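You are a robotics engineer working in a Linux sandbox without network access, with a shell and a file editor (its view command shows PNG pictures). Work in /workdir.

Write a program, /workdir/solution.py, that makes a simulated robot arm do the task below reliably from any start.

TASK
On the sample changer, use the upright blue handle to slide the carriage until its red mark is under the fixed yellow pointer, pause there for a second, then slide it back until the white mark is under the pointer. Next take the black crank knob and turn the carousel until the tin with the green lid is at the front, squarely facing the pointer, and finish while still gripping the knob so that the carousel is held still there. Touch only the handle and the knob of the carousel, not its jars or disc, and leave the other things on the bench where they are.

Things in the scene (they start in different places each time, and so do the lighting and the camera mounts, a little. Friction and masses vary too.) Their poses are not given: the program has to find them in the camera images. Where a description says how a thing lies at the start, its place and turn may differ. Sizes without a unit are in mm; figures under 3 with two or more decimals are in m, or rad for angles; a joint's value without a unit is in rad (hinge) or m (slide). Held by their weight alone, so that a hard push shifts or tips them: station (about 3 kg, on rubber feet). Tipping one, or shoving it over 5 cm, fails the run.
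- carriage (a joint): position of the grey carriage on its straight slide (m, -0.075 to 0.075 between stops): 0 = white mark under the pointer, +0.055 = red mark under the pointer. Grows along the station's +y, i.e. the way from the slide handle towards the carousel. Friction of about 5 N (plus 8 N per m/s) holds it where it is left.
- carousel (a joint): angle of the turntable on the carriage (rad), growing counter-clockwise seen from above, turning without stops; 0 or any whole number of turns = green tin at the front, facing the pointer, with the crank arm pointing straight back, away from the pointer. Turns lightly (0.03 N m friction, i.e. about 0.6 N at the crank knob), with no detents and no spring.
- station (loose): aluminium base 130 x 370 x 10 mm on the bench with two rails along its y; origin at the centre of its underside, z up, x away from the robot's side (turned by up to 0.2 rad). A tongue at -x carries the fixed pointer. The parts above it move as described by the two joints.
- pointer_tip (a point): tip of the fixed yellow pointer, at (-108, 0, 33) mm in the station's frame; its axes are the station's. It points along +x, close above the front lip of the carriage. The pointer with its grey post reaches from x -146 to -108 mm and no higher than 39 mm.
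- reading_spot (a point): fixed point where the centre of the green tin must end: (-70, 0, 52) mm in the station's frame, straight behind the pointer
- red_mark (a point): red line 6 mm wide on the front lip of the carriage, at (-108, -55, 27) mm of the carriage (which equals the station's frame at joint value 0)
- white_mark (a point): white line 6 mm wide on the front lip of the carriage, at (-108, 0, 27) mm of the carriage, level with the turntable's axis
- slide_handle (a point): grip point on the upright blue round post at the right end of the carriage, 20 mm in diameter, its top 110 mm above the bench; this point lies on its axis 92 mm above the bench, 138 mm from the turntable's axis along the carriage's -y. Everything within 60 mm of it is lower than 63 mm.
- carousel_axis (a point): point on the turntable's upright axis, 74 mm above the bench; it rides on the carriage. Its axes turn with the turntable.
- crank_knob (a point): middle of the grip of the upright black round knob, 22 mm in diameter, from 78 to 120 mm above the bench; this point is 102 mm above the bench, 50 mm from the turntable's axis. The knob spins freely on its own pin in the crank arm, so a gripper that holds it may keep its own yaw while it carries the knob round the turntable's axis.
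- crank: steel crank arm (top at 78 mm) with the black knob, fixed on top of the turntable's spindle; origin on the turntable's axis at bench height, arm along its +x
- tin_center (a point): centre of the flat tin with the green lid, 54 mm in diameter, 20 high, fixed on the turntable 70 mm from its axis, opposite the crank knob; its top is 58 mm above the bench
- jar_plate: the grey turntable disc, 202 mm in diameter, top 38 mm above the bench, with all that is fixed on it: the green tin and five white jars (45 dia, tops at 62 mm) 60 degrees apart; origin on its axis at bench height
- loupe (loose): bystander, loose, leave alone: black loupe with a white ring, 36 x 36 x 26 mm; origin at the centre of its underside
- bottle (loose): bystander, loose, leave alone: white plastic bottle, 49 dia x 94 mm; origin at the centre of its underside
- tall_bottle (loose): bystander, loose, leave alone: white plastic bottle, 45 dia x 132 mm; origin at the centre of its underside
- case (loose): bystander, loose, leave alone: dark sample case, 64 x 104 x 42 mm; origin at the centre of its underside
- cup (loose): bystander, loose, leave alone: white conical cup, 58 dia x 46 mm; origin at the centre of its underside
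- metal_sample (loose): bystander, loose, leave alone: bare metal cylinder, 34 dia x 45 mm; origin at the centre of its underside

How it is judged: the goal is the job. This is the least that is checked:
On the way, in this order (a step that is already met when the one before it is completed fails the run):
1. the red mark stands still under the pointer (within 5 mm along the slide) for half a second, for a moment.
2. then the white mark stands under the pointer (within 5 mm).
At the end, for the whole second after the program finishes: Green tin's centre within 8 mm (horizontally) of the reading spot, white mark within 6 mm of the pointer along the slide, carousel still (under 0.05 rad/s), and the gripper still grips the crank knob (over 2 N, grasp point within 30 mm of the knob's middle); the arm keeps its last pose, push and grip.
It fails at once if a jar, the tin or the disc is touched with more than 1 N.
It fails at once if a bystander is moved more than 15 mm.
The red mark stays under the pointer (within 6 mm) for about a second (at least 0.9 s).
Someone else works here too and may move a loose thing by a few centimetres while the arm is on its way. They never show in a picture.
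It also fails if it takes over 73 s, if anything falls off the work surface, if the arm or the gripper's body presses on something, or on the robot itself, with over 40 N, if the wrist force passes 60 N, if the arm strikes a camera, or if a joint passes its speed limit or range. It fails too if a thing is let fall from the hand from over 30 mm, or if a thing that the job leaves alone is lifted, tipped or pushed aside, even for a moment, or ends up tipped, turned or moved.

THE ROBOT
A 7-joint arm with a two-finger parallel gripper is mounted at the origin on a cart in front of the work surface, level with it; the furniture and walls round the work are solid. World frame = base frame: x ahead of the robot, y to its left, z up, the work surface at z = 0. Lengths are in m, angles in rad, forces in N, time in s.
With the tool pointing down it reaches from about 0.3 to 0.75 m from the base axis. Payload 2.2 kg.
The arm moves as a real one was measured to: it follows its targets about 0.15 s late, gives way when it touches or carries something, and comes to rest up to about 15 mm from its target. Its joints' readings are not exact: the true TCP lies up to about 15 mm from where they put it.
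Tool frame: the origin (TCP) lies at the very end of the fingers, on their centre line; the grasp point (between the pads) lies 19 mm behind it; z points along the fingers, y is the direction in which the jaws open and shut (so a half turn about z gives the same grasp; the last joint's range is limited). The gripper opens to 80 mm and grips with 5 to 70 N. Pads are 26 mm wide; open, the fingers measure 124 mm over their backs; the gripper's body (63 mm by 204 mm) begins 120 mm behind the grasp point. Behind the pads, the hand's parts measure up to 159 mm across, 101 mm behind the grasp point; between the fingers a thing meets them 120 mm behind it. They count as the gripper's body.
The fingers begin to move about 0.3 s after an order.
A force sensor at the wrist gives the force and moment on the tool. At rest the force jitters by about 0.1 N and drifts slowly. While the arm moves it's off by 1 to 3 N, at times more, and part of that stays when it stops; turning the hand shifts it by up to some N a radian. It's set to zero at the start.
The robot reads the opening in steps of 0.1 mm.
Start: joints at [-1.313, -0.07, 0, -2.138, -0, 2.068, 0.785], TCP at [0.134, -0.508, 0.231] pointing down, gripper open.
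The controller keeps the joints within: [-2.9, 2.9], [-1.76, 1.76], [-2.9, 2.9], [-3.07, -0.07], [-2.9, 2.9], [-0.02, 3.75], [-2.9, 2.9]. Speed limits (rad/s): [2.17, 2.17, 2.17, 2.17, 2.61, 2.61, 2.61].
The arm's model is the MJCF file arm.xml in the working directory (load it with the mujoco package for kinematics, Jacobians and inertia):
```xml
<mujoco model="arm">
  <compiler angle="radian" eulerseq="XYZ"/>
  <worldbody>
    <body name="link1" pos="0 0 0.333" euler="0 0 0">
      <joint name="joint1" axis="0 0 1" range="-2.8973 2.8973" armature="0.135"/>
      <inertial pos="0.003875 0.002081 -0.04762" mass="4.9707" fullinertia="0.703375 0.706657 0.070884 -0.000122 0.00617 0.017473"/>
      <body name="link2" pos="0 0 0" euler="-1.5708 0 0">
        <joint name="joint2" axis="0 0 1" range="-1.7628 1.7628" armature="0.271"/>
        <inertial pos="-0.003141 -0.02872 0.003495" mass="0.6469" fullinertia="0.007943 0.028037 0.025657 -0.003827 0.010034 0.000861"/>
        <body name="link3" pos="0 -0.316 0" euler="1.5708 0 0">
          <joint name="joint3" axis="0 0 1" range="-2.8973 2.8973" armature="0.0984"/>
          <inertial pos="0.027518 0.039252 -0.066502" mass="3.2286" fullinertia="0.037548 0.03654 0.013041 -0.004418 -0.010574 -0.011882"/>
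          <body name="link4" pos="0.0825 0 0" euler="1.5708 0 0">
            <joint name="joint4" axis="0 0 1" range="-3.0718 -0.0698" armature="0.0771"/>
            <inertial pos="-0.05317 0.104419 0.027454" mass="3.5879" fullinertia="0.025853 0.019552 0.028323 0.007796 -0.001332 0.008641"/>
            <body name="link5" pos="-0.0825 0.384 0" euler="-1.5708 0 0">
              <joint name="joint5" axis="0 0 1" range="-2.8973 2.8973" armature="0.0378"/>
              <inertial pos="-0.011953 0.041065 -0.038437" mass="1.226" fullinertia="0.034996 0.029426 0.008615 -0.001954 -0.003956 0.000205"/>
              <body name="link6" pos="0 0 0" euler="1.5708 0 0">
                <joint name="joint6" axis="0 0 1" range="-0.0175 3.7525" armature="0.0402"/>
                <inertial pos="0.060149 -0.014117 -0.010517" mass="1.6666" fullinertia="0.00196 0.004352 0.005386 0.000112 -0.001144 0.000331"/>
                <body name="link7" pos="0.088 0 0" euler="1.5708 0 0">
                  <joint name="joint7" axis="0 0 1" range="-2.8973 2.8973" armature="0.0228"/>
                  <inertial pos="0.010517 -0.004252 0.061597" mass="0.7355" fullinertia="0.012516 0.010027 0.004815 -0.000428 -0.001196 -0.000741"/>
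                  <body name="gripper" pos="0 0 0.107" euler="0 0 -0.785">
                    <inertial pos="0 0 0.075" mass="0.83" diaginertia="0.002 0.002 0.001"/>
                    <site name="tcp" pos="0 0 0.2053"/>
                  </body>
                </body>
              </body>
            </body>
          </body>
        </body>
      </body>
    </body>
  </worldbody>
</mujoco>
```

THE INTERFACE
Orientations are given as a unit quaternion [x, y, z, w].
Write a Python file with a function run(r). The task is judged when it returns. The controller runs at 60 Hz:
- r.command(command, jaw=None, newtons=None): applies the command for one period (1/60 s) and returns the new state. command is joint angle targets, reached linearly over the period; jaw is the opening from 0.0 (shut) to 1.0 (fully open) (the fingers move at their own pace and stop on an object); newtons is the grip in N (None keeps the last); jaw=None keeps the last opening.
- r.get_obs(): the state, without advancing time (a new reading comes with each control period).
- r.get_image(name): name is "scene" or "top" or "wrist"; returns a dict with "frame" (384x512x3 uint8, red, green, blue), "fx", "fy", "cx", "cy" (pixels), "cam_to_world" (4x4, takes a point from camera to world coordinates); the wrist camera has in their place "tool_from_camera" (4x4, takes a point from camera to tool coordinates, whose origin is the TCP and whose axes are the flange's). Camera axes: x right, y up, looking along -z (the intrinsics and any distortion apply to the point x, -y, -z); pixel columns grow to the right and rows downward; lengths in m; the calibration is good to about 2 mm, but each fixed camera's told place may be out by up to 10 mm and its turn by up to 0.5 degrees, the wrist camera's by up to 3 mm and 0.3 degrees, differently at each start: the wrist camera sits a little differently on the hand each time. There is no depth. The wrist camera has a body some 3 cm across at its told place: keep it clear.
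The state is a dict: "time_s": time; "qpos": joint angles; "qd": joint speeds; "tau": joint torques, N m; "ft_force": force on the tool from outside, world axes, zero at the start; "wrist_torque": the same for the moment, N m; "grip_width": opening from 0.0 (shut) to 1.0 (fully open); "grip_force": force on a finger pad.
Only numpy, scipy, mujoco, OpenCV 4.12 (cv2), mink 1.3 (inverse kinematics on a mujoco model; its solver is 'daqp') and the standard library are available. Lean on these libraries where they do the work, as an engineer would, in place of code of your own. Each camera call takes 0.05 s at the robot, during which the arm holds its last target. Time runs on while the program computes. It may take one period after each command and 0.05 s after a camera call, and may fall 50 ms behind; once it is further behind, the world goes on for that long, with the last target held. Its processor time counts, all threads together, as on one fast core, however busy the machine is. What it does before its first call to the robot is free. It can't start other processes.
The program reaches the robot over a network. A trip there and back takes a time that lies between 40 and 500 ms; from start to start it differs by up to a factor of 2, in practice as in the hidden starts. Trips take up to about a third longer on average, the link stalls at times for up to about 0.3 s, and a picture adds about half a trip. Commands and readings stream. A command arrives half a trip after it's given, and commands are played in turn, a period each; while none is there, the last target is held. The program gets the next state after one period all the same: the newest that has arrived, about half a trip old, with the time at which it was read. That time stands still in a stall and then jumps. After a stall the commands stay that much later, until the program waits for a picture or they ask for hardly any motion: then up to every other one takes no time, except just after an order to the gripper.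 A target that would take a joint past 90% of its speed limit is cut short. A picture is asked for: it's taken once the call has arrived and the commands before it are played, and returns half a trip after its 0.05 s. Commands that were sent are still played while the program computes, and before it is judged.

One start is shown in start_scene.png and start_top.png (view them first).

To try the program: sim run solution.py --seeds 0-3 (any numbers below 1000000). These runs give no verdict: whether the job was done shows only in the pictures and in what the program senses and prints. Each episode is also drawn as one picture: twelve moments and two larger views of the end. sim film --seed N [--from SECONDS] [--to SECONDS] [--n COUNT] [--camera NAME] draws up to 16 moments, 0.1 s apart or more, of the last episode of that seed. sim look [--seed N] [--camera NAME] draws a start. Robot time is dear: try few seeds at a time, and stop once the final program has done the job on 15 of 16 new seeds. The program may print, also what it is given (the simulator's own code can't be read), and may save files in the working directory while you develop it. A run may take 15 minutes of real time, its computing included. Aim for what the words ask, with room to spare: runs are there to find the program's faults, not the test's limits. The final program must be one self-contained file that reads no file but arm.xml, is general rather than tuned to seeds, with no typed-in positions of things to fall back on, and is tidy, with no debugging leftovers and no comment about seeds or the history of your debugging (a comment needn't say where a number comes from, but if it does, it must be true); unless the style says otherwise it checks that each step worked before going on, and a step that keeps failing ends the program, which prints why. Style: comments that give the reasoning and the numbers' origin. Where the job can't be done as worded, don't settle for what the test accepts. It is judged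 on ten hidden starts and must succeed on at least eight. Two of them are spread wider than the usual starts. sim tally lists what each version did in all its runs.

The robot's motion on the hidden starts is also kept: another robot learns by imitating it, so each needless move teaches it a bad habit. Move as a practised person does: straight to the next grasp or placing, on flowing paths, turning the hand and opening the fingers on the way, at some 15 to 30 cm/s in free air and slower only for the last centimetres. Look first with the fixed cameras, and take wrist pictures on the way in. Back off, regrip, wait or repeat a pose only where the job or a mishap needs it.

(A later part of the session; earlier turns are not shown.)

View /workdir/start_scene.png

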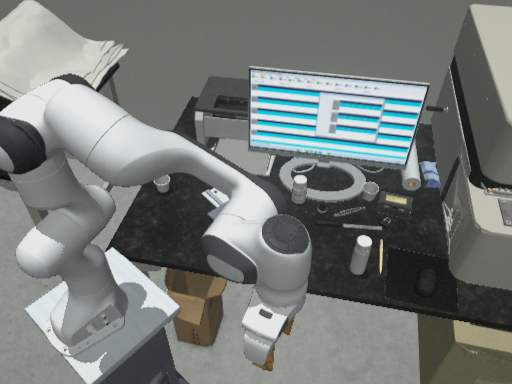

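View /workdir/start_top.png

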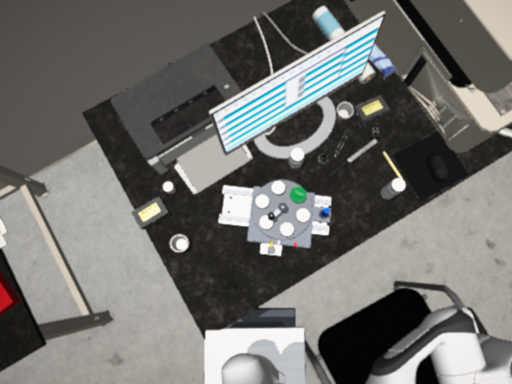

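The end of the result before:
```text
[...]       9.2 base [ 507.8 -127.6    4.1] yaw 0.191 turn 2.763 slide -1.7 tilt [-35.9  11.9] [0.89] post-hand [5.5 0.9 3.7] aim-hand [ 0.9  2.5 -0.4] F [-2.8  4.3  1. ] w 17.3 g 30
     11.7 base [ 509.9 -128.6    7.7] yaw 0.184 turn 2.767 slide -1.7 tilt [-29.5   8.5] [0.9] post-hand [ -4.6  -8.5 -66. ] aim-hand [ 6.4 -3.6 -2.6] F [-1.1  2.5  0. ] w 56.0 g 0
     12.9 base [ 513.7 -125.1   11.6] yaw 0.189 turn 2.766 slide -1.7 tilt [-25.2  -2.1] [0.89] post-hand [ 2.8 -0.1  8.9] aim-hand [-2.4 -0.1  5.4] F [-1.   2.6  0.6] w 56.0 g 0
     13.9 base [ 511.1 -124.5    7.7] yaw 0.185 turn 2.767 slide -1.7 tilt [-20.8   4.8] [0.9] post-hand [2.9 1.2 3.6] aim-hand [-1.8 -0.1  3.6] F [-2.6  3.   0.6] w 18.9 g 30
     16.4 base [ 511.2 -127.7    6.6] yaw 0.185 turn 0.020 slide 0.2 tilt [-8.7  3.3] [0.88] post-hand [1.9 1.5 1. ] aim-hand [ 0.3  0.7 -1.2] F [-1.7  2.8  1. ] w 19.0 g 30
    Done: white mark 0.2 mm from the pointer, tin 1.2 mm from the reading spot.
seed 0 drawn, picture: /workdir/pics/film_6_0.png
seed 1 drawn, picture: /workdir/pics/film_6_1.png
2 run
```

```bash
cd /workdir; cat > dev/tr.py <<'E'
import pickle,glob,sys,numpy as np
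sys.path[:0]=['.','dev']
from explore import fk
np.set_printoptions(precision=1,suppress=True,linewidth=220)
log,ims,looks=pickle.load(open(sorted(glob.glob('dev/run_*.pkl'))[int(sys.argv[1])],'rb'))
gp=lambda q:(lambda P,M,J:P-.019*M[:,2])(*fk(q))*1e3
ks={k:o for n,c,o,k in ims};a,b,st=float(sys.argv[2]),float(sys.argv[3]),int(sys.argv[4])
for i,(q,o,aim) in enumerate(log):
    if not a<o['time_s']<b:continue
    if i in ks:print('PIC',round(ks[i]['time_s'],2),gp(ks[i]['qpos']),round(np.abs(ks[i]['qd']).max(),3))
    if i%st==0:print(round(o['time_s'],2),'aim',aim*1e3,'cmd',gp(q),'act',gp(o['qpos']),round(np.abs(o['qd']).max(),3),o['ft_force'],round(o['grip_width']*80,1),round(o['grip_force']))
E
python dev/tr.py 0 9.3 17.5 5
cat > dev/ov.py <<'E'
import sys;sys.path[:0]=['.','dev']
from vis import *
log,ims,looks=pickle.load(open(sorted(glob.glob('dev/run_*.pkl'))[int(sys.argv[1])],'rb'))
out=[overlay(wp(*ims[i][1:3]),S.Station(**t)) for i,g,t in looks]
while len(out)%3:out.append(0*out[0])
cv2.imwrite('dev/a.png',np.vstack([np.hstack(out[i:i+3]) for i in range(0,len(out),3)])[...,::-1])
E
python dev/ov.py 0
```

View /workdir/dev/a.png

```text
9.36 aim [ 536.9 -264.4   96.5] cmd [ 536.2 -264.8   98.8] act [ 536.  -266.9   96.8] 0.001 [-2.9  4.1  0.9] 17.3 30
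9.43 aim [ 536.9 -264.4   96.5] cmd [ 536.1 -264.3   98.8] act [ 535.9 -266.8   96.8] 0.002 [-2.6  3.6  0.9] 17.3 30
9.53 aim [ 536.9 -264.4   96.5] cmd [ 536.  -264.1   98.7] act [ 535.9 -266.8   96.8] 0.001 [-2.6  2.9  0.8] 17.3 30
9.61 aim [ 536.9 -264.4   96.5] cmd [ 536.  -264.    98.7] act [ 535.9 -266.8   96.8] 0.003 [-2.4  2.8  0.3] 17.5 22
9.69 aim [ 536.9 -264.4   96.5] cmd [ 536.  -264.    98.7] act [ 535.9 -266.6   96.6] 0.005 [-0.9  2.6  0.1] 22.7 0
9.77 aim [ 536.9 -264.4   96.5] cmd [ 536.  -264.    98.7] act [ 536.  -266.3   96.5] 0.005 [-1.1  2.6  0.3] 29.6 0
9.86 aim [ 536.9 -264.4   96.5] cmd [ 536.  -263.9   98.7] act [ 536.1 -266.1   96.6] 0.001 [-1.3  2.6  0.2] 38.6 0
9.94 aim [ 536.9 -264.4   97.2] cmd [ 534.9 -263.4  101.5] act [ 536.1 -266.1   96.6] 0.001 [-1.4  2.6  0.1] 46.9 0
10.01 aim [ 536.9 -264.4  100.6] cmd [ 532.8 -262.4  109.2] act [ 536.1 -266.1   96.5] 0.001 [-1.3  2.5  0.1] 53.0 0
10.11 aim [ 536.9 -264.4  107.8] cmd [ 531.4 -261.7  120.1] act [ 536.1 -266.1   96.6] 0.002 [-1.6  2.6  0.2] 55.7 0
10.19 aim [ 536.8 -264.2  118.4] cmd [ 530.7 -261.2  133.2] act [ 536.5 -266.3   97.4] 0.063 [-1.3  2.8 -0.5] 55.9 0
10.28 aim [ 536.5 -263.7  131.2] cmd [ 529.8 -260.   147.4] act [ 536.9 -266.5  102. ] 0.203 [-1.1  1.8 -1.2] 56.0 0
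10.36 aim [ 535.6 -262.   144.5] cmd [ 528.1 -256.9  160.8] act [ 537.3 -266.7  112.4] 0.338 [-0.6  2.2 -0.8] 56.0 0
10.43 aim [ 533.6 -258.   156.4] cmd [ 523.3 -250.1  171.1] act [ 537.4 -266.6  125.8] 0.406 [-1.1  2.3  0.1] 56.0 0
10.53 aim [ 529.6 -250.3  165.8] cmd [ 515.1 -238.6  178. ] act [ 536.5 -265.3  144.3] 0.388 [-1.   1.   0.3] 56.0 0
10.61 aim [ 523.  -237.6  172.3] cmd [ 505.  -222.2  182.1] act [ 534.7 -261.5  159.6] 0.35 [-0.4  1.6  0.4] 56.0 0
10.69 aim [ 513.8 -219.7  176.1] cmd [ 495.6 -202.   183.7] act [ 531.8 -254.2  170.9] 0.392 [-0.5  0.6  1.4] 56.0 0
10.78 aim [ 502.4 -197.6  178. ] cmd [ 484.7 -178.5  184. ] act [ 525.6 -241.7  176.2] 0.547 [-1.1  1.9  1. ] 56.0 0
10.86 aim [ 490.  -173.6  178.8] cmd [ 472.2 -154.1  184.2] act [ 514.5 -222.9  177.6] 0.741 [-1.4  1.8  0.9] 56.0 0
10.94 aim [ 478.4 -151.1  179. ] cmd [ 462.7 -133.5  184.2] act [ 502.3 -199.6  177.8] 0.91 [-0.5  2.6  1.5] 56.0 0
11.03 aim [ 469.1 -133.2  179.1] cmd [ 457.4 -119.4  184.1] act [ 489.9 -173.4  177.9] 0.934 [-2.3  1.6  0.4] 56.0 0
11.1 aim [ 463.3 -121.8  179.1] cmd [ 456.2 -112.9  183.9] act [ 477.8 -149.8  178.4] 0.837 [-1.9  3.1  0.4] 56.0 0
11.19 aim [ 460.7 -116.9  179.1] cmd [ 457.7 -112.5  183.5] act [ 464.8 -126.   179.9] 0.6 [-2.5  4.5  0.6] 56.0 0
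11.28 aim [ 460.3 -116.1  179.1] cmd [ 459.5 -114.3  183.2] act [ 456.7 -112.7  181.9] 0.353 [-2.1  5.   0.2] 56.0 0
11.36 aim [ 460.3 -116.1  179.1] cmd [ 459.7 -114.6  183.1] act [ 453.2 -108.3  183.6] 0.109 [-1.9  4.2  0.3] 56.0 0
11.44 aim [ 460.3 -116.1  179.1] cmd [ 459.8 -114.6  183.1] act [ 453.3 -109.6  184.1] 0.055 [-1.1  2.3  0.1] 56.0 0
11.53 aim [ 460.3 -116.1  179.1] cmd [ 459.8 -114.6  183.1] act [ 453.7 -111.6  183.3] 0.04 [-1.2  1.9 -0.1] 56.0 0
PIC 11.74 [ 453.9 -112.5  181.7] 0.001
11.78 aim [ 460.3 -116.1  179.1] cmd [ 459.8 -114.6  183.1] act [ 453.9 -112.5  181.7] 0.002 [-1.2  2.5  0.1] 56.0 0
11.86 aim [ 460.4 -116.2  179.1] cmd [ 460.6 -115.   182.9] act [ 454.  -112.5  181.8] 0.002 [-1.3  2.6  0.1] 56.0 0
11.93 aim [ 460.7 -116.5  179. ] cmd [ 462.9 -116.1  182.1] act [ 453.9 -112.5  181.7] 0.001 [-1.2  2.5  0. ] 56.0 0
12.03 aim [ 461.2 -116.9  178.4] cmd [ 465.9 -117.6  179.3] act [ 453.9 -112.5  181.7] 0.001 [-1.2  2.4  0. ] 56.0 0
12.11 aim [ 461.6 -117.3  175.4] cmd [ 466.  -118.1  173. ] act [ 454.4 -112.6  181.8] 0.038 [-1.6  2.5 -0.1] 56.0 0
12.19 aim [ 461.9 -117.5  167.1] cmd [ 465.8 -118.3  159.7] act [ 456.1 -113.1  181.6] 0.104 [-1.7  2.9  0.8] 56.0 0
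12.28 aim [ 462.  -117.6  152.5] cmd [ 466.5 -118.5  140.3] act [ 458.  -114.2  179.2] 0.156 [-0.9  2.8  1.2] 56.0 0
12.35 aim [ 462.  -117.7  135.1] cmd [ 466.9 -118.6  121.5] act [ 459.2 -115.2  173.3] 0.259 [-0.7  2.3  1.3] 56.0 0
12.43 aim [ 462.  -117.7  121.6] cmd [ 466.3 -118.4  112.1] act [ 460.2 -116.2  161.1] 0.516 [-0.8  1.7  2.2] 56.0 0
12.52 aim [ 462.  -117.7  116.1] cmd [ 465.  -118.1  113.4] act [ 460.  -116.4  142. ] 0.656 [-1.8  2.6  2.3] 56.0 0
12.61 aim [ 462.  -117.7  115.8] cmd [ 464.3 -118.   116.1] act [ 459.2 -116.2  119.5] 0.488 [-1.6  2.7 -1.3] 56.0 0
12.68 aim [ 462.  -117.7  115.8] cmd [ 464.3 -117.9  116.3] act [ 459.4 -116.3  107.2] 0.275 [-1.2  2.3 -1.6] 56.0 0
PIC 12.93 [ 464.4 -117.6  110.4] 0.072
12.94 aim [ 462.  -117.7  115.8] cmd [ 464.3 -117.9  116.3] act [ 464.6 -117.6  110.9] 0.063 [-0.6  2.7  0.7] 56.0 0
13.03 aim [ 462.  -117.7  115.8] cmd [ 464.3 -117.9  116.3] act [ 465.3 -117.8  112.4] 0.015 [-1.4  2.4  0.5] 56.0 0
13.11 aim [ 462.  -117.7  115.8] cmd [ 464.3 -117.9  116.3] act [ 465.4 -117.8  112.6] 0.005 [-1.3  2.6 -0.1] 56.0 0
13.19 aim [ 462.  -117.7  115.8] cmd [ 464.3 -117.9  116.3] act [ 465.4 -117.8  112.6] 0.002 [-1.2  2.4  0. ] 56.0 0
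13.28 aim [ 462.  -117.7  115.8] cmd [ 464.3 -117.9  116.3] act [ 465.4 -117.8  112.6] 0.001 [-1.3  2.4  0.2] 56.0 0
13.35 aim [ 462.  -117.7  115.8] cmd [ 464.3 -117.9  116.3] act [ 465.4 -117.8  112.6] 0.001 [-1.1  2.5  0.1] 53.8 0
13.44 aim [ 462.  -117.7  115.8] cmd [ 464.3 -117.9  116.3] act [ 465.4 -117.8  112.6] 0.001 [-1.4  2.3 -0.1] 46.1 0
13.53 aim [ 462.  -117.7  115.8] cmd [ 464.3 -117.9  116.3] act [ 465.4 -117.8  112.6] 0.002 [-1.3  2.5 -0.1] 37.9 0
13.61 aim [ 462.  -117.7  115.8] cmd [ 464.3 -117.9  116.3] act [ 465.4 -117.8  112.6] 0.001 [-1.2  2.4  0. ] 29.7 0
13.68 aim [ 462.  -117.7  115.8] cmd [ 464.3 -117.9  116.3] act [ 465.2 -117.8  112.5] 0.053 [-6.2  2.5  2.3] 22.3 3
PIC 13.89 [ 463.8 -117.6  112.1] 0.001
13.95 aim [ 462.  -117.6  115.8] cmd [ 464.3 -117.9  116.3] act [ 463.8 -117.6  112.1] 0.001 [-2.7  3.   0.8] 18.9 30
14.03 aim [ 462.1 -117.4  115.7] cmd [ 464.4 -117.3  116.2] act [ 463.8 -117.6  112.1] 0.002 [-2.6  3.1  0.7] 18.9 30
14.12 aim [ 462.3 -116.7  115.7] cmd [ 464.9 -115.5  116.1] act [ 463.8 -117.6  112.1] 0.001 [-2.7  2.9  0.8] 18.9 30
14.2 aim [ 462.7 -115.2  115.5] cmd [ 465.6 -113.4  115.9] act [ 463.9 -117.6  112.1] 0.001 [-2.6  3.   0.8] 18.9 30
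14.28 aim [ 463.4 -112.9  115.3] cmd [ 466.9 -110.5  115.6] act [ 463.8 -117.6  112.1] 0.002 [-2.7  3.   0.9] 18.9 30
14.37 aim [ 464.6 -109.6  115. ] cmd [ 469.6 -106.9  115.5] act [ 463.9 -117.3  112.1] 0.014 [-3.1  1.8  0.9] 18.9 30
14.44 aim [ 466.6 -105.5  114.6] cmd [ 473.8 -102.6  115.3] act [ 464.2 -116.3  112.1] 0.046 [-3.6  1.7  0.8] 18.9 30
14.53 aim [ 469.4 -100.7  114.2] cmd [477.6 -97.3 114.8] act [ 464.8 -113.6  112.1] 0.095 [-3.2  1.6  0.7] 18.9 30
14.62 aim [473.4 -95.4 113.8] cmd [481.3 -91.6 114.4] act [ 466.4 -108.7  112.3] 0.135 [-0.3  0.8 -3.8] 18.9 30
14.7 aim [478.6 -90.1 113.4] cmd [484.8 -85.8 114.3] act [ 469.1 -103.3  112.2] 0.159 [-2.5  1.6 -0.8] 18.9 30
14.78 aim [485.2 -85.1 113.1] cmd [490.8 -80.9 114.1] act [472.9 -97.4 112.3] 0.168 [-1.9  1.1 -1.8] 18.9 30
14.87 aim [492.9 -81.  112.8] cmd [500.  -77.6 113.5] act [478.  -91.5 112.3] 0.192 [-1.3  0.4 -2.5] 18.9 30
14.94 aim [501.7 -78.2 112.5] cmd [509.8 -75.8 113.1] act [483.4 -86.9 112.4] 0.282 [-1.7  0.  -2.9] 18.9 30
15.03 aim [511.  -77.  112.4] cmd [519.7 -75.8 112.8] act [491.1 -82.4 112.4] 0.335 [-2.1  0.4 -1.6] 18.9 30
15.12 aim [520.5 -77.6 112.3] cmd [529.3 -77.5 112.7] act [499.8 -79.2 112.5] 0.372 [-2.8  1.2 -1.3] 19.0 30
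15.2 aim [529.4 -79.8 112.2] cmd [537.8 -81.3 112.7] act [509.4 -77.5 112.6] 0.406 [-2.7  1.1 -1.4] 19.0 30
15.28 aim [537.5 -83.4 112.2] cmd [544.9 -86.4 112.9] act [519.3 -77.9 112.7] 0.421 [-2.7  2.5 -0.3] 19.0 30
15.37 aim [544.4 -88.1 112.2] cmd [550.6 -91.8 113.1] act [528.7 -79.8 112.8] 0.408 [-3.  -1.2  1.1] 19.0 30
15.43 aim [550.  -93.4 112.1] cmd [554.8 -97.2 113.4] act [535.4 -82.8 112.9] 0.382 [-3.3  1.1  1.4] 19.0 30
15.53 aim [554.2 -98.7 112.1] cmd [ 557.7 -102.5  113.6] act [544.2 -88.6 113. ] 0.324 [-2.8  2.6  1.2] 19.0 30
15.61 aim [ 557.3 -103.8  112.1] cmd [ 559.5 -107.2  113.9] act [549.5 -93.7 113.1] 0.273 [-2.7  2.3  1. ] 19.0 30
15.7 aim [ 559.3 -108.2  112.1] cmd [ 560.5 -111.   114. ] act [554.4 -99.9 113.2] 0.199 [-2.5  1.6  1.2] 19.0 30
15.78 aim [ 560.6 -111.8  112.1] cmd [ 561.  -114.   114.2] act [ 557.  -104.2  113.2] 0.119 [-2.5  2.3  1.2] 19.0 30
15.87 aim [ 561.4 -114.5  112.1] cmd [ 561.2 -116.1  114.3] act [ 558.5 -107.5  113.3] 0.081 [-2.8  2.6  1.4] 19.0 30
15.95 aim [ 561.8 -116.3  112.1] cmd [ 561.2 -117.3  114.4] act [ 559.7 -110.5  113.3] 0.063 [-2.1  2.9  1.3] 19.0 30
16.02 aim [ 562.  -117.3  112.1] cmd [ 561.1 -117.8  114.5] act [ 560.6 -113.3  113.3] 0.056 [-2.2  3.1  1.2] 19.0 30
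16.12 aim [ 562.1 -117.7  112.1] cmd [ 561.  -117.8  114.5] act [ 561.3 -116.1  113.3] 0.042 [-2.   2.6  0.9] 19.0 30
16.2 aim [ 562.1 -117.8  112.1] cmd [ 561.  -117.7  114.5] act [ 561.7 -117.8  113.3] 0.023 [-2.   2.9  1.2] 19.0 30
```

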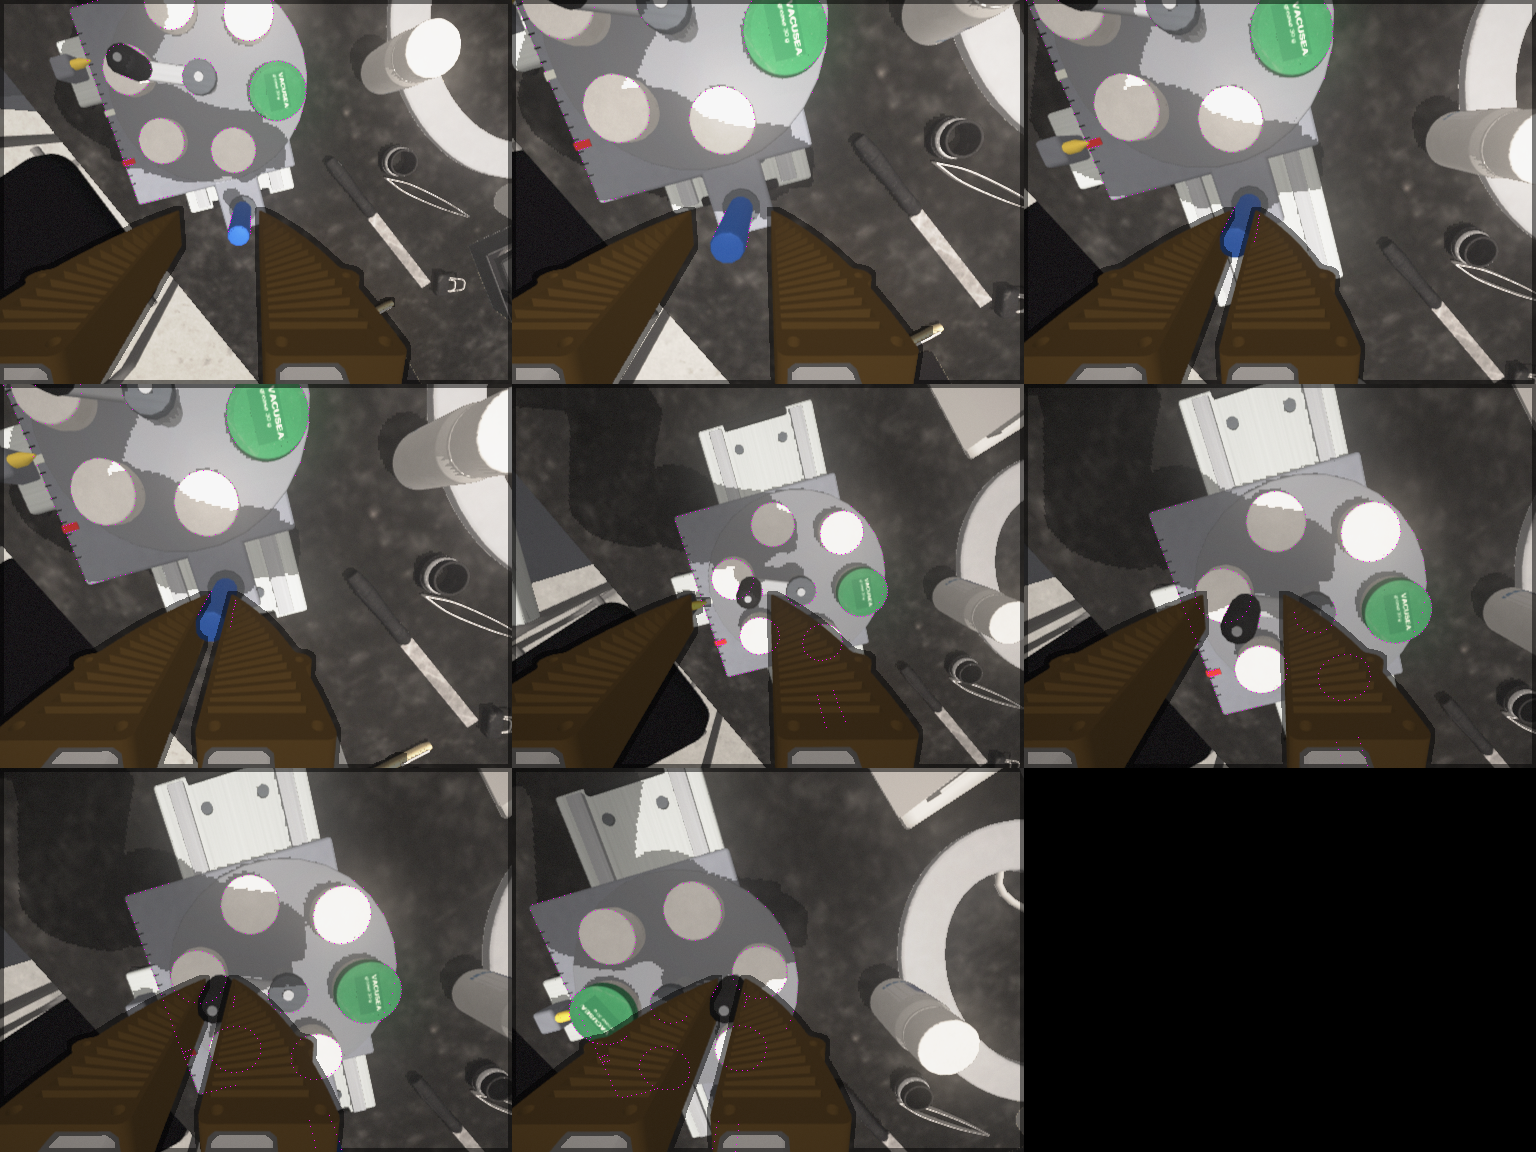

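```bash
cd /workdir; cat > dev/cal.py <<'E'
import sys;sys.path[:0]=['.','dev']
from vis import *
from scipy.optimize import least_squares
D=[];X=[]
for f in sorted(glob.glob('dev/run_*.pkl')):
    log,ims,looks=pickle.load(open(f,'rb'))
    for i,g,t in looks:
        if abs(t['yaw']-looks[0][2]['yaw'])>.05:continue
        p=wp(*ims[i][1:3]);s=S.Station(**t);o=S.Outline(s,p.eye);px,n=p.draw(o,s)
        off=np.arange(-2.8,2.9,.1);pr=S.sample(p.layers,px[:,None]+off[:,None]*n[:,None])[np.arange(len(px)),:,o.look];dr=pr[:,:-16]-pr[:,16:]
        e=px+off[8:-8][dr.argmax(1),None]*n;ok=(S.sample(p.free,px[None])[0]>0)&(dr.max(1)>.02)
        D.append((p,o,e,n,ok));X.append(np.r_[s.origin,s.yaw,s.turn,s.tilt])
for name,use in (('none',[0,0,0,0]),('k1',[1,0,0,0]),('f,c',[0,1,1,1]),('all',[1,1,1,1])):
    def res(z):
        k,f,cx,cy=z[:4]*use;r=[z[:4]*1e-3]
        for (p,o,e,n,ok),x in zip(D,z[4:].reshape(-1,7)):
            u=(p.project(o.place(S.Station(x[:3],x[3],x[4],0,tuple(x[5:]))))-p.centre)/p.focal
            u=u*(1+k*(u**2).sum(1,keepdims=True))*p.focal*(1+f)+p.centre+[100*cx,100*cy];r.append(((u-e)*n).sum(1)[ok])
        return np.hstack(r)
    o=least_squares(res,np.r_[0,0,0,0,np.ravel(X)],loss='soft_l1',f_scale=.3,max_nfev=20);print(name,o.x[:4],o.cost);print((o.x[4:].reshape(-1,7)[:,[2,3,5,6]].T*1e3).round())
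E
python dev/cal.py; python dev/ov.py 1
```

View /workdir/dev/a.png

```text
none [0. 0. 0. 0.] 226.7358295509397
[[   5.    7.    4.    4.    8.   12.    8.    6.    5.    8.    5.    5.    6.   10.    8.   11.    7.    7.]
 [ 183.  188.  192.  191.  184.  189.  185.  186. -188. -183. -180. -181. -200. -186. -192. -187. -188. -188.]
 [ -34.  -38.  -35.  -36.  -29.  -25.  -20.   -4.  -30.  -32.  -24.  -27.  -26.  -25.  -30.  -26.   -4.   -7.]
 [  16.    9.   12.   12.    8.   -2.    5.    2.   17.   10.   13.   16.   17.    6.   15.    6.    1.    3.]]
k1 [ 0.0061 -0.      0.      0.    ] 224.63450750716012
[[   4.    6.    3.    3.    7.   11.    7.    6.    5.    7.    4.    4.    6.   10.    8.   10.    7.    7.]
 [ 183.  189.  191.  191.  184.  189.  185.  187. -188. -182. -181. -182. -199. -186. -191. -186. -187. -187.]
 [ -39.  -42.  -42.  -42.  -29.  -25.  -20.   -6.  -33.  -37.  -30.  -33.  -28.  -29.  -32.  -29.   -6.  -10.]
 [  14.    8.    8.    8.    9.   -2.    5.   -2.   17.   10.   12.   14.   16.    5.   14.    5.   -2.    0.]]
f,c [0.     0.037  0.0168 0.0622] 204.1748574715289
[[  -6.   -0.   -4.   -3.   -5.    2.   -2.   -3.   -6.    1.   -3.   -3.   -6.    1.   -5.    2.   -2.   -2.]
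 [ 183.  188.  190.  190.  181.  185.  184.  184. -188. -182. -181. -181. -200. -186. -193. -187. -190. -188.]
 [ -27.  -23.  -27.  -24.  -12.   -9.   -9.    0.  -21.  -21.  -17.  -20.  -17.  -19.  -20.  -19.   -1.   -2.]
 [  14.    6.    6.    7.    8.   -4.    5.   -3.   11.    3.    5.    8.   12.   -0.    9.   -1.   -5.   -5.]]
all [-0.0024  0.0376  0.0203  0.0678] 203.96567750655691
[[  -6.   -0.   -4.   -3.   -5.    2.   -2.   -3.   -6.    1.   -3.   -3.   -6.    1.   -5.    1.   -2.   -2.]
 [ 182.  188.  190.  190.  180.  184.  184.  183. -189. -182. -181. -181. -201. -187. -193. -187. -190. -189.]
 [ -25.  -21.  -24.  -22.  -11.   -8.   -8.    1.  -18.  -18.  -14.  -16.  -15.  -17.  -18.  -17.    1.   -1.]
 [  15.    7.    8.    8.    9.   -3.    5.   -1.   11.    3.    6.    8.   12.    0.   10.    0.   -4.   -3.]]
```

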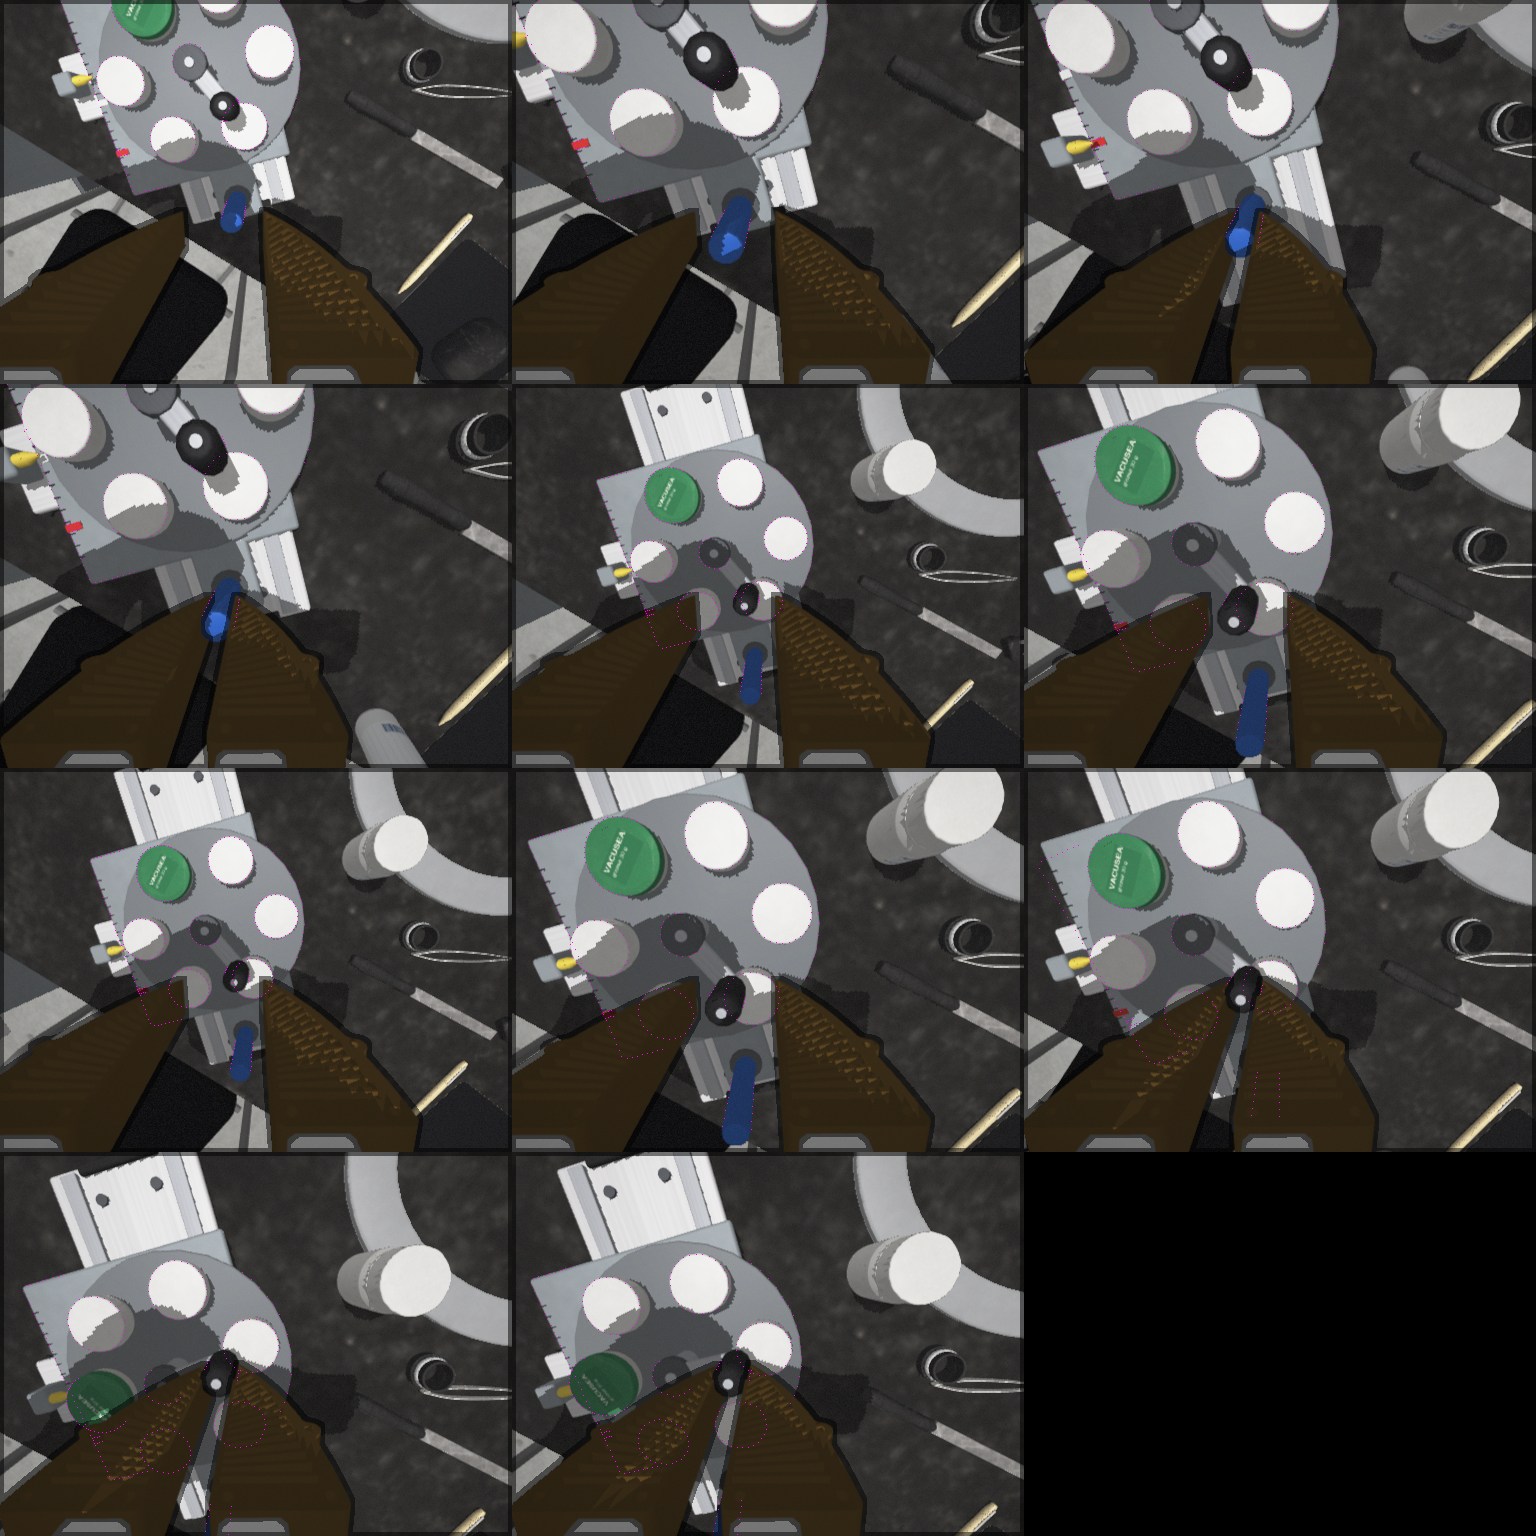

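```bash
cd /workdir; cat > dev/ed.py <<'E'
s=open('solution.py').read()
def rep(a,b):
    global s
    assert s.count(a)==1,(s.count(a),a)
    s=s.replace(a,b);open('solution.py','w').write(s)
def between(a,b,new):
    i=s.index(a);rep(s[i:s.index(b,i)],new)
E
PYTHONPATH=dev python - <<'E'
from ed import *
rep("YELLOW = ((20, 80, 70), (36, 255, 255))\nFINGER_ORANGE = ((8, 80, 25), (26, 255, 255))","YELLOW = ((17, 80, 50), (36, 255, 255))")
rep("# The arm acts as springs","""# A finger is a wedge, measured in wrist pictures: (thickness, tool z) along its length.
FINGER_PROFILE = ((0.001, 0.0), (0.040, -0.123), (0.040, -0.140))
PAD_HALF_WIDTH = 0.013
# The arm acts as springs""")
rep("""    def __init__(self, shot, pose):
        super().__init__(shot, pose)""","""    def __init__(self, shot, tool, opening):
        super().__init__(shot, tool @ np.asarray(shot["tool_from_camera"]))""")
between("        # The fingers are the orange","    def draw",'''        # Pixels clear of the fingers and the border, with 4 to spare for the mount's error.
        free = np.ones(bright.shape, np.uint8)
        for side in (-1, 1):
            corners = np.array([(x, side * (opening / 2 + y), z)
                                for x in (-PAD_HALF_WIDTH, PAD_HALF_WIDTH)
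                                for thickness, z in FINGER_PROFILE for y in (0, thickness)])
            pixels = self.project(corners @ tool[:3, :3].T + tool[:3, 3])
            cv2.fillConvexPoly(free, cv2.convexHull(pixels.round().astype(np.int32)), 0)
        self.free = cv2.erode(free, np.ones((9, 9), np.uint8), borderValue=0)

    def mask(self, colour):
        return super().mask(colour) * self.free

''')
between("        def residuals(x)","            return np.r_[np.sign",'''        def edge_gaps(x):
            return ((self.project(outline.place(unpack(x))) - edges) * normals).sum(axis=1)

        def cost_terms(x):
            gaps = edge_gaps(x)[found]  # Cauchy loss on the edges alone, not on the prior
''')
between("        # The floor of 100","    def read_slide",'''        # Carousel and carriage must each fit, or a turn could pass for a yaw. The
        # floor of 30 points keeps a sliver of either from counting as a fit.
        fits = found & (np.abs(edge_gaps(x)) < 1.0)
        return unpack(x), min(fits[part].sum() / max(visible[part].sum(), 30)
                              for part in (outline.turns, ~outline.turns))

    def locate(self, guess):
        """The Station near the guess, or None. Wider searches only follow a poor fit."""
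        searches = ((0.008, [0], np.linspace(-0.3, 0.3, 13)),   # as last seen, but turned
                    (0.040, [-0.04, 0, 0.04], [0]),             # top camera's and arm's errors
                    (0.080, np.linspace(-0.3, 0.3, 13), [0]))   # someone has moved it
        best, best_share = None, 0.45
        for reach, yaws, turns in searches:
            station, share = self.refine(self.search(guess, reach, yaws, turns))
            if share > best_share:
                best, best_share = station, share
            if share > 0.6:
                break
        return best

''')
rep("""        self.speed += 0.5 * (speed - self.speed)
""","""        change = 0.5 * (speed - self.speed)  # lightly smoothed
        self.speed += change
        inertial = np.zeros(7)
        mujoco.mj_forward(self.model, self.plan.data)
        mujoco.mj_mulM(self.model, self.plan.data, inertial, change / DT)
""")
rep("                  + JOINT_FRICTION * self.rubbing","                  + inertial + JOINT_FRICTION * self.rubbing")
rep("overcome damping, friction","overcome inertia, damping, friction")
rep("""        length = np.linalg.norm(np.diff(path(np.linspace(0, 1, 20)), axis=0), axis=1).sum()
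""","""        # Paced by distance, so that the hand really is slow over the last centimetres.
        points = path(np.linspace(0, 1, 25))
        distance = np.r_[0, np.cumsum(np.linalg.norm(np.diff(points, axis=0), axis=1) + 1e-9)]
        length = distance[-1]
        path = CubicSpline(distance / length, points)
""")
rep("import BPoly","import BPoly, CubicSpline")
rep("""    def is_still(self):
        return np.abs(self.state["qd"]).max() < 0.03
""","""    def is_still(self):
        return self.quiet_periods >= 3  # a single slow reading may be a swing's turning point
""")
rep("""newtons=GRIP_NEWTONS)
""","""newtons=GRIP_NEWTONS)
        quiet = np.abs([self.state["qd"], self.speed]).max() < 0.04
        self.quiet_periods = self.quiet_periods + 1 if quiet else 0
""")
rep("""        self.jaw = self.state["grip_width"]
""","""        self.jaw = self.state["grip_width"]
        self.quiet_periods = 0
""")
rep("""self.tool_pose() @ np.asarray(shot["tool_from_camera"]))""","""self.tool_pose(), self.opening())""")
rep("""    def is_still(""","""    def opening(self):
        return self.state["grip_width"] * JAW_SPAN

    def is_still(""")
between("""        return (self.state["grip_force"]""","    def close",'''        squeezed = 2 * radius - 0.003  # the opening reads 3 mm low in a firm grip
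        return (self.state["grip_force"] > GRIP_NEWTONS / 2
                and abs(self.opening() - squeezed) < 0.005)

''')
rep("""lambda: self.state["grip_width"] * JAW_SPAN >""","lambda: self.opening() >")
between("# Hand yaw relative","HOVER_Z",'''# Hand yaws relative to the station, from which the wrist camera sees the pointer
# past the fingers: at both marks, and at the end of the turn. The smaller yaw at
# the knob also keeps the gripper's long body further from what stands behind.
HANDLE_YAW, KNOB_YAW = np.radians(86), np.radians(77)
''')
import ed
ed.s=ed.s.replace('self.grasp("handle", Station.handle, HANDLE_RADIUS)','self.grasp_handle()').replace('self.grasp("knob", Station.knob, KNOB_RADIUS)','self.grasp_knob()').replace("+ HAND_YAW","+ hand_yaw")
rep("    def grasp(self, name, place_of, radius):",'''    def grasp_handle(self):
        self.grasp("handle", Station.handle, HANDLE_RADIUS, HANDLE_YAW)

    def grasp_knob(self):
        self.grasp("knob", Station.knob, KNOB_RADIUS, KNOB_YAW)

    def grasp(self, name, place_of, radius, hand_yaw):''')
rep("bezier(arm.aim, over, over, goal), 0.12","bezier(arm.aim, over, goal), 0.12")
rep("over = np.r_[goal[:2], arm.aim[2]]","over = np.r_[goal[:2], arm.aim[2] - 0.01]")
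rep("via = [rise, rise] if","via = [rise, (rise + above) / 2] if")
E
sed -i "s/return S.WristPicture(c,T@c\['tool_from_camera'\])/return S.WristPicture(c,T,o['grip_width']*.08)/" dev/vis.py
cat > dev/cal.py <<'E'
import sys;sys.path[:0]=['.','dev']
from vis import *
from scipy.optimize import least_squares
D=[];X=[];names='jar tin hub handle knob disc front side red'.split()
def grp(o):
    z=o.points[:,2];g=np.zeros(len(z),int);V=o.look==2
    g[V&o.turns]=1;g[(o.look==1)]=2;g[V&~o.turns]=3;g[(o.look==1)&(z>.09)]=4;B=(o.look==0)&~o.turns;g[B]=5;g[B&(z<.03)]=6;g[B&(z<.03)&(o.normals[:,0]==0)]=7;g[V&(z<.03)]=8;return g
for f in sorted(glob.glob('dev/run_*.pkl')):
    log,ims,looks=pickle.load(open(f,'rb'))
    for i,g,t in looks:
        p=wp(*ims[i][1:3]);s=p.locate(S.Station(**g));print(round(s.yaw,3),round(p.refine(s)[1],2),p.read_slide(s),end=' | ');o=S.Outline(s,p.eye);px,n=p.draw(o,s)
        off=np.arange(-2.8,2.9,.1);pr=S.sample(p.layers,px[:,None]+off[:,None]*n[:,None])[np.arange(len(px)),:,o.look];dr=pr[:,:-16]-pr[:,16:]
        e=px+off[8:-8][dr.argmax(1),None]*n;ok=(S.sample(p.free,px[None])[0]>0)&(dr.max(1)>.02)
        D.append((p,o,e,n,ok,grp(o)));X.append(np.r_[s.origin,s.yaw,s.turn,s.tilt])
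for uz in (0,1):
    def res(z):
        r=[z[:18]*300,z[9:10]*1e5]
        for (p,o,e,n,ok,g),x in zip(D,z[18:].reshape(-1,7)):
            u=p.project(o.place(S.Station(x[:3],x[3],x[4],0,tuple(x[5:])),z[g][:,None])+uz*z[9+g][:,None]*S.UP);r.append(((u-e)*n).sum(1)[ok])
        return np.hstack(r)
    o=least_squares(res,np.r_[np.zeros(18),np.ravel(X)],loss='soft_l1',f_scale=.3,max_nfev=25,x_scale=.01);print('\n',names,o.x[:9]*1e3,o.x[9:18]*1e3,o.cost);print((o.x[18:].reshape(-1,7)[:,[2,3,5,6]].T*1e3).round())
E
python dev/cal.py
```

```text
0.183 0.81 -0.05132667823094349 | 0.188 0.71 None | 0.192 0.74 0.05385693870193145 | 0.191 0.7 -0.00171343097965448 | 0.184 0.71 -0.0010125406246644637 | 0.189 0.83 None | 0.185 0.75 None | 0.185 0.78 0.00010945884546777215 | -0.188 0.83 -0.024863212334397308 | -0.183 0.74 -0.024156318349909587 | -0.181 0.58 0.05431344581103006 | -0.181 0.65 -0.0014850154418475999 | -0.2 0.86 -0.0008077865987266841 | -0.186 0.87 -0.0008362712992542293 | -0.192 0.84 -0.0007995104401738428 | -0.187 0.86 -0.0007786669446670687 | -0.187 0.84 -0.0007284691393946516 | -0.18 0.67 -0.001326256884581868 | -0.188 0.7 2.0899394647571934e-05 | 
 ['jar', 'tin', 'hub', 'handle', 'knob', 'disc', 'front', 'side', 'red'] [ 0.0466 -0.2702 -0.3751 -0.0382 -0.3619 -0.6345  1.1212  1.2275  0.1874] [ 0.  0. -0.  0.  0.  0.  0. -0. -0.] 165.92570045661446
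[[   5.    8.    4.    5.    7.   11.    7.    8.    5.    9.    5.    5.    7.   11.    8.   11.    7.    8.    8.]
 [ 184.  188.  189.  188.  186.  191.  190.  192. -188. -183. -182. -183. -197. -184. -189. -184. -183. -183. -182.]
 [ -31.  -26.  -24.  -26.  -26.  -24.  -24.  -18.  -28.  -26.  -21.  -24.  -30.  -31.  -35.  -31.  -27.  -19.  -20.]
 [   4.    1.   -1.    1.   -2.  -12.   -6.   -9.    8.    0.    1.    4.    5.   -3.    4.   -3.    3.   -6.   -3.]]

 ['jar', 'tin', 'hub', 'handle', 'knob', 'disc', 'front', 'side', 'red'] [ 0.0318 -0.1173 -0.188  -0.0331 -0.3693 -0.5935  0.6746  1.5582  0.1785] [ 0.     -0.9216 -1.2026  0.562  -0.1365 -0.4322  0.5592 -1.846  -0.1412] 155.33032124489227
[[   5.    8.    4.    5.    8.   12.    8.    8.    5.    9.    5.    5.    7.   11.    8.   11.    7.    9.    8.]
 [ 183.  188.  188.  187.  187.  191.  191.  188. -188. -183. -183. -184. -197. -184. -189. -185. -185. -187. -185.]
 [ -31.  -24.  -23.  -25.  -29.  -27.  -25.  -24.  -27.  -25.  -21.  -23.  -29.  -28.  -33.  -28.  -25.  -25.  -24.]
 [   5.    1.   -1.    0.   -2.  -12.   -6.   -8.    8.    0.    1.    4.    5.   -5.    4.   -5.    2.   -3.   -1.]]
```

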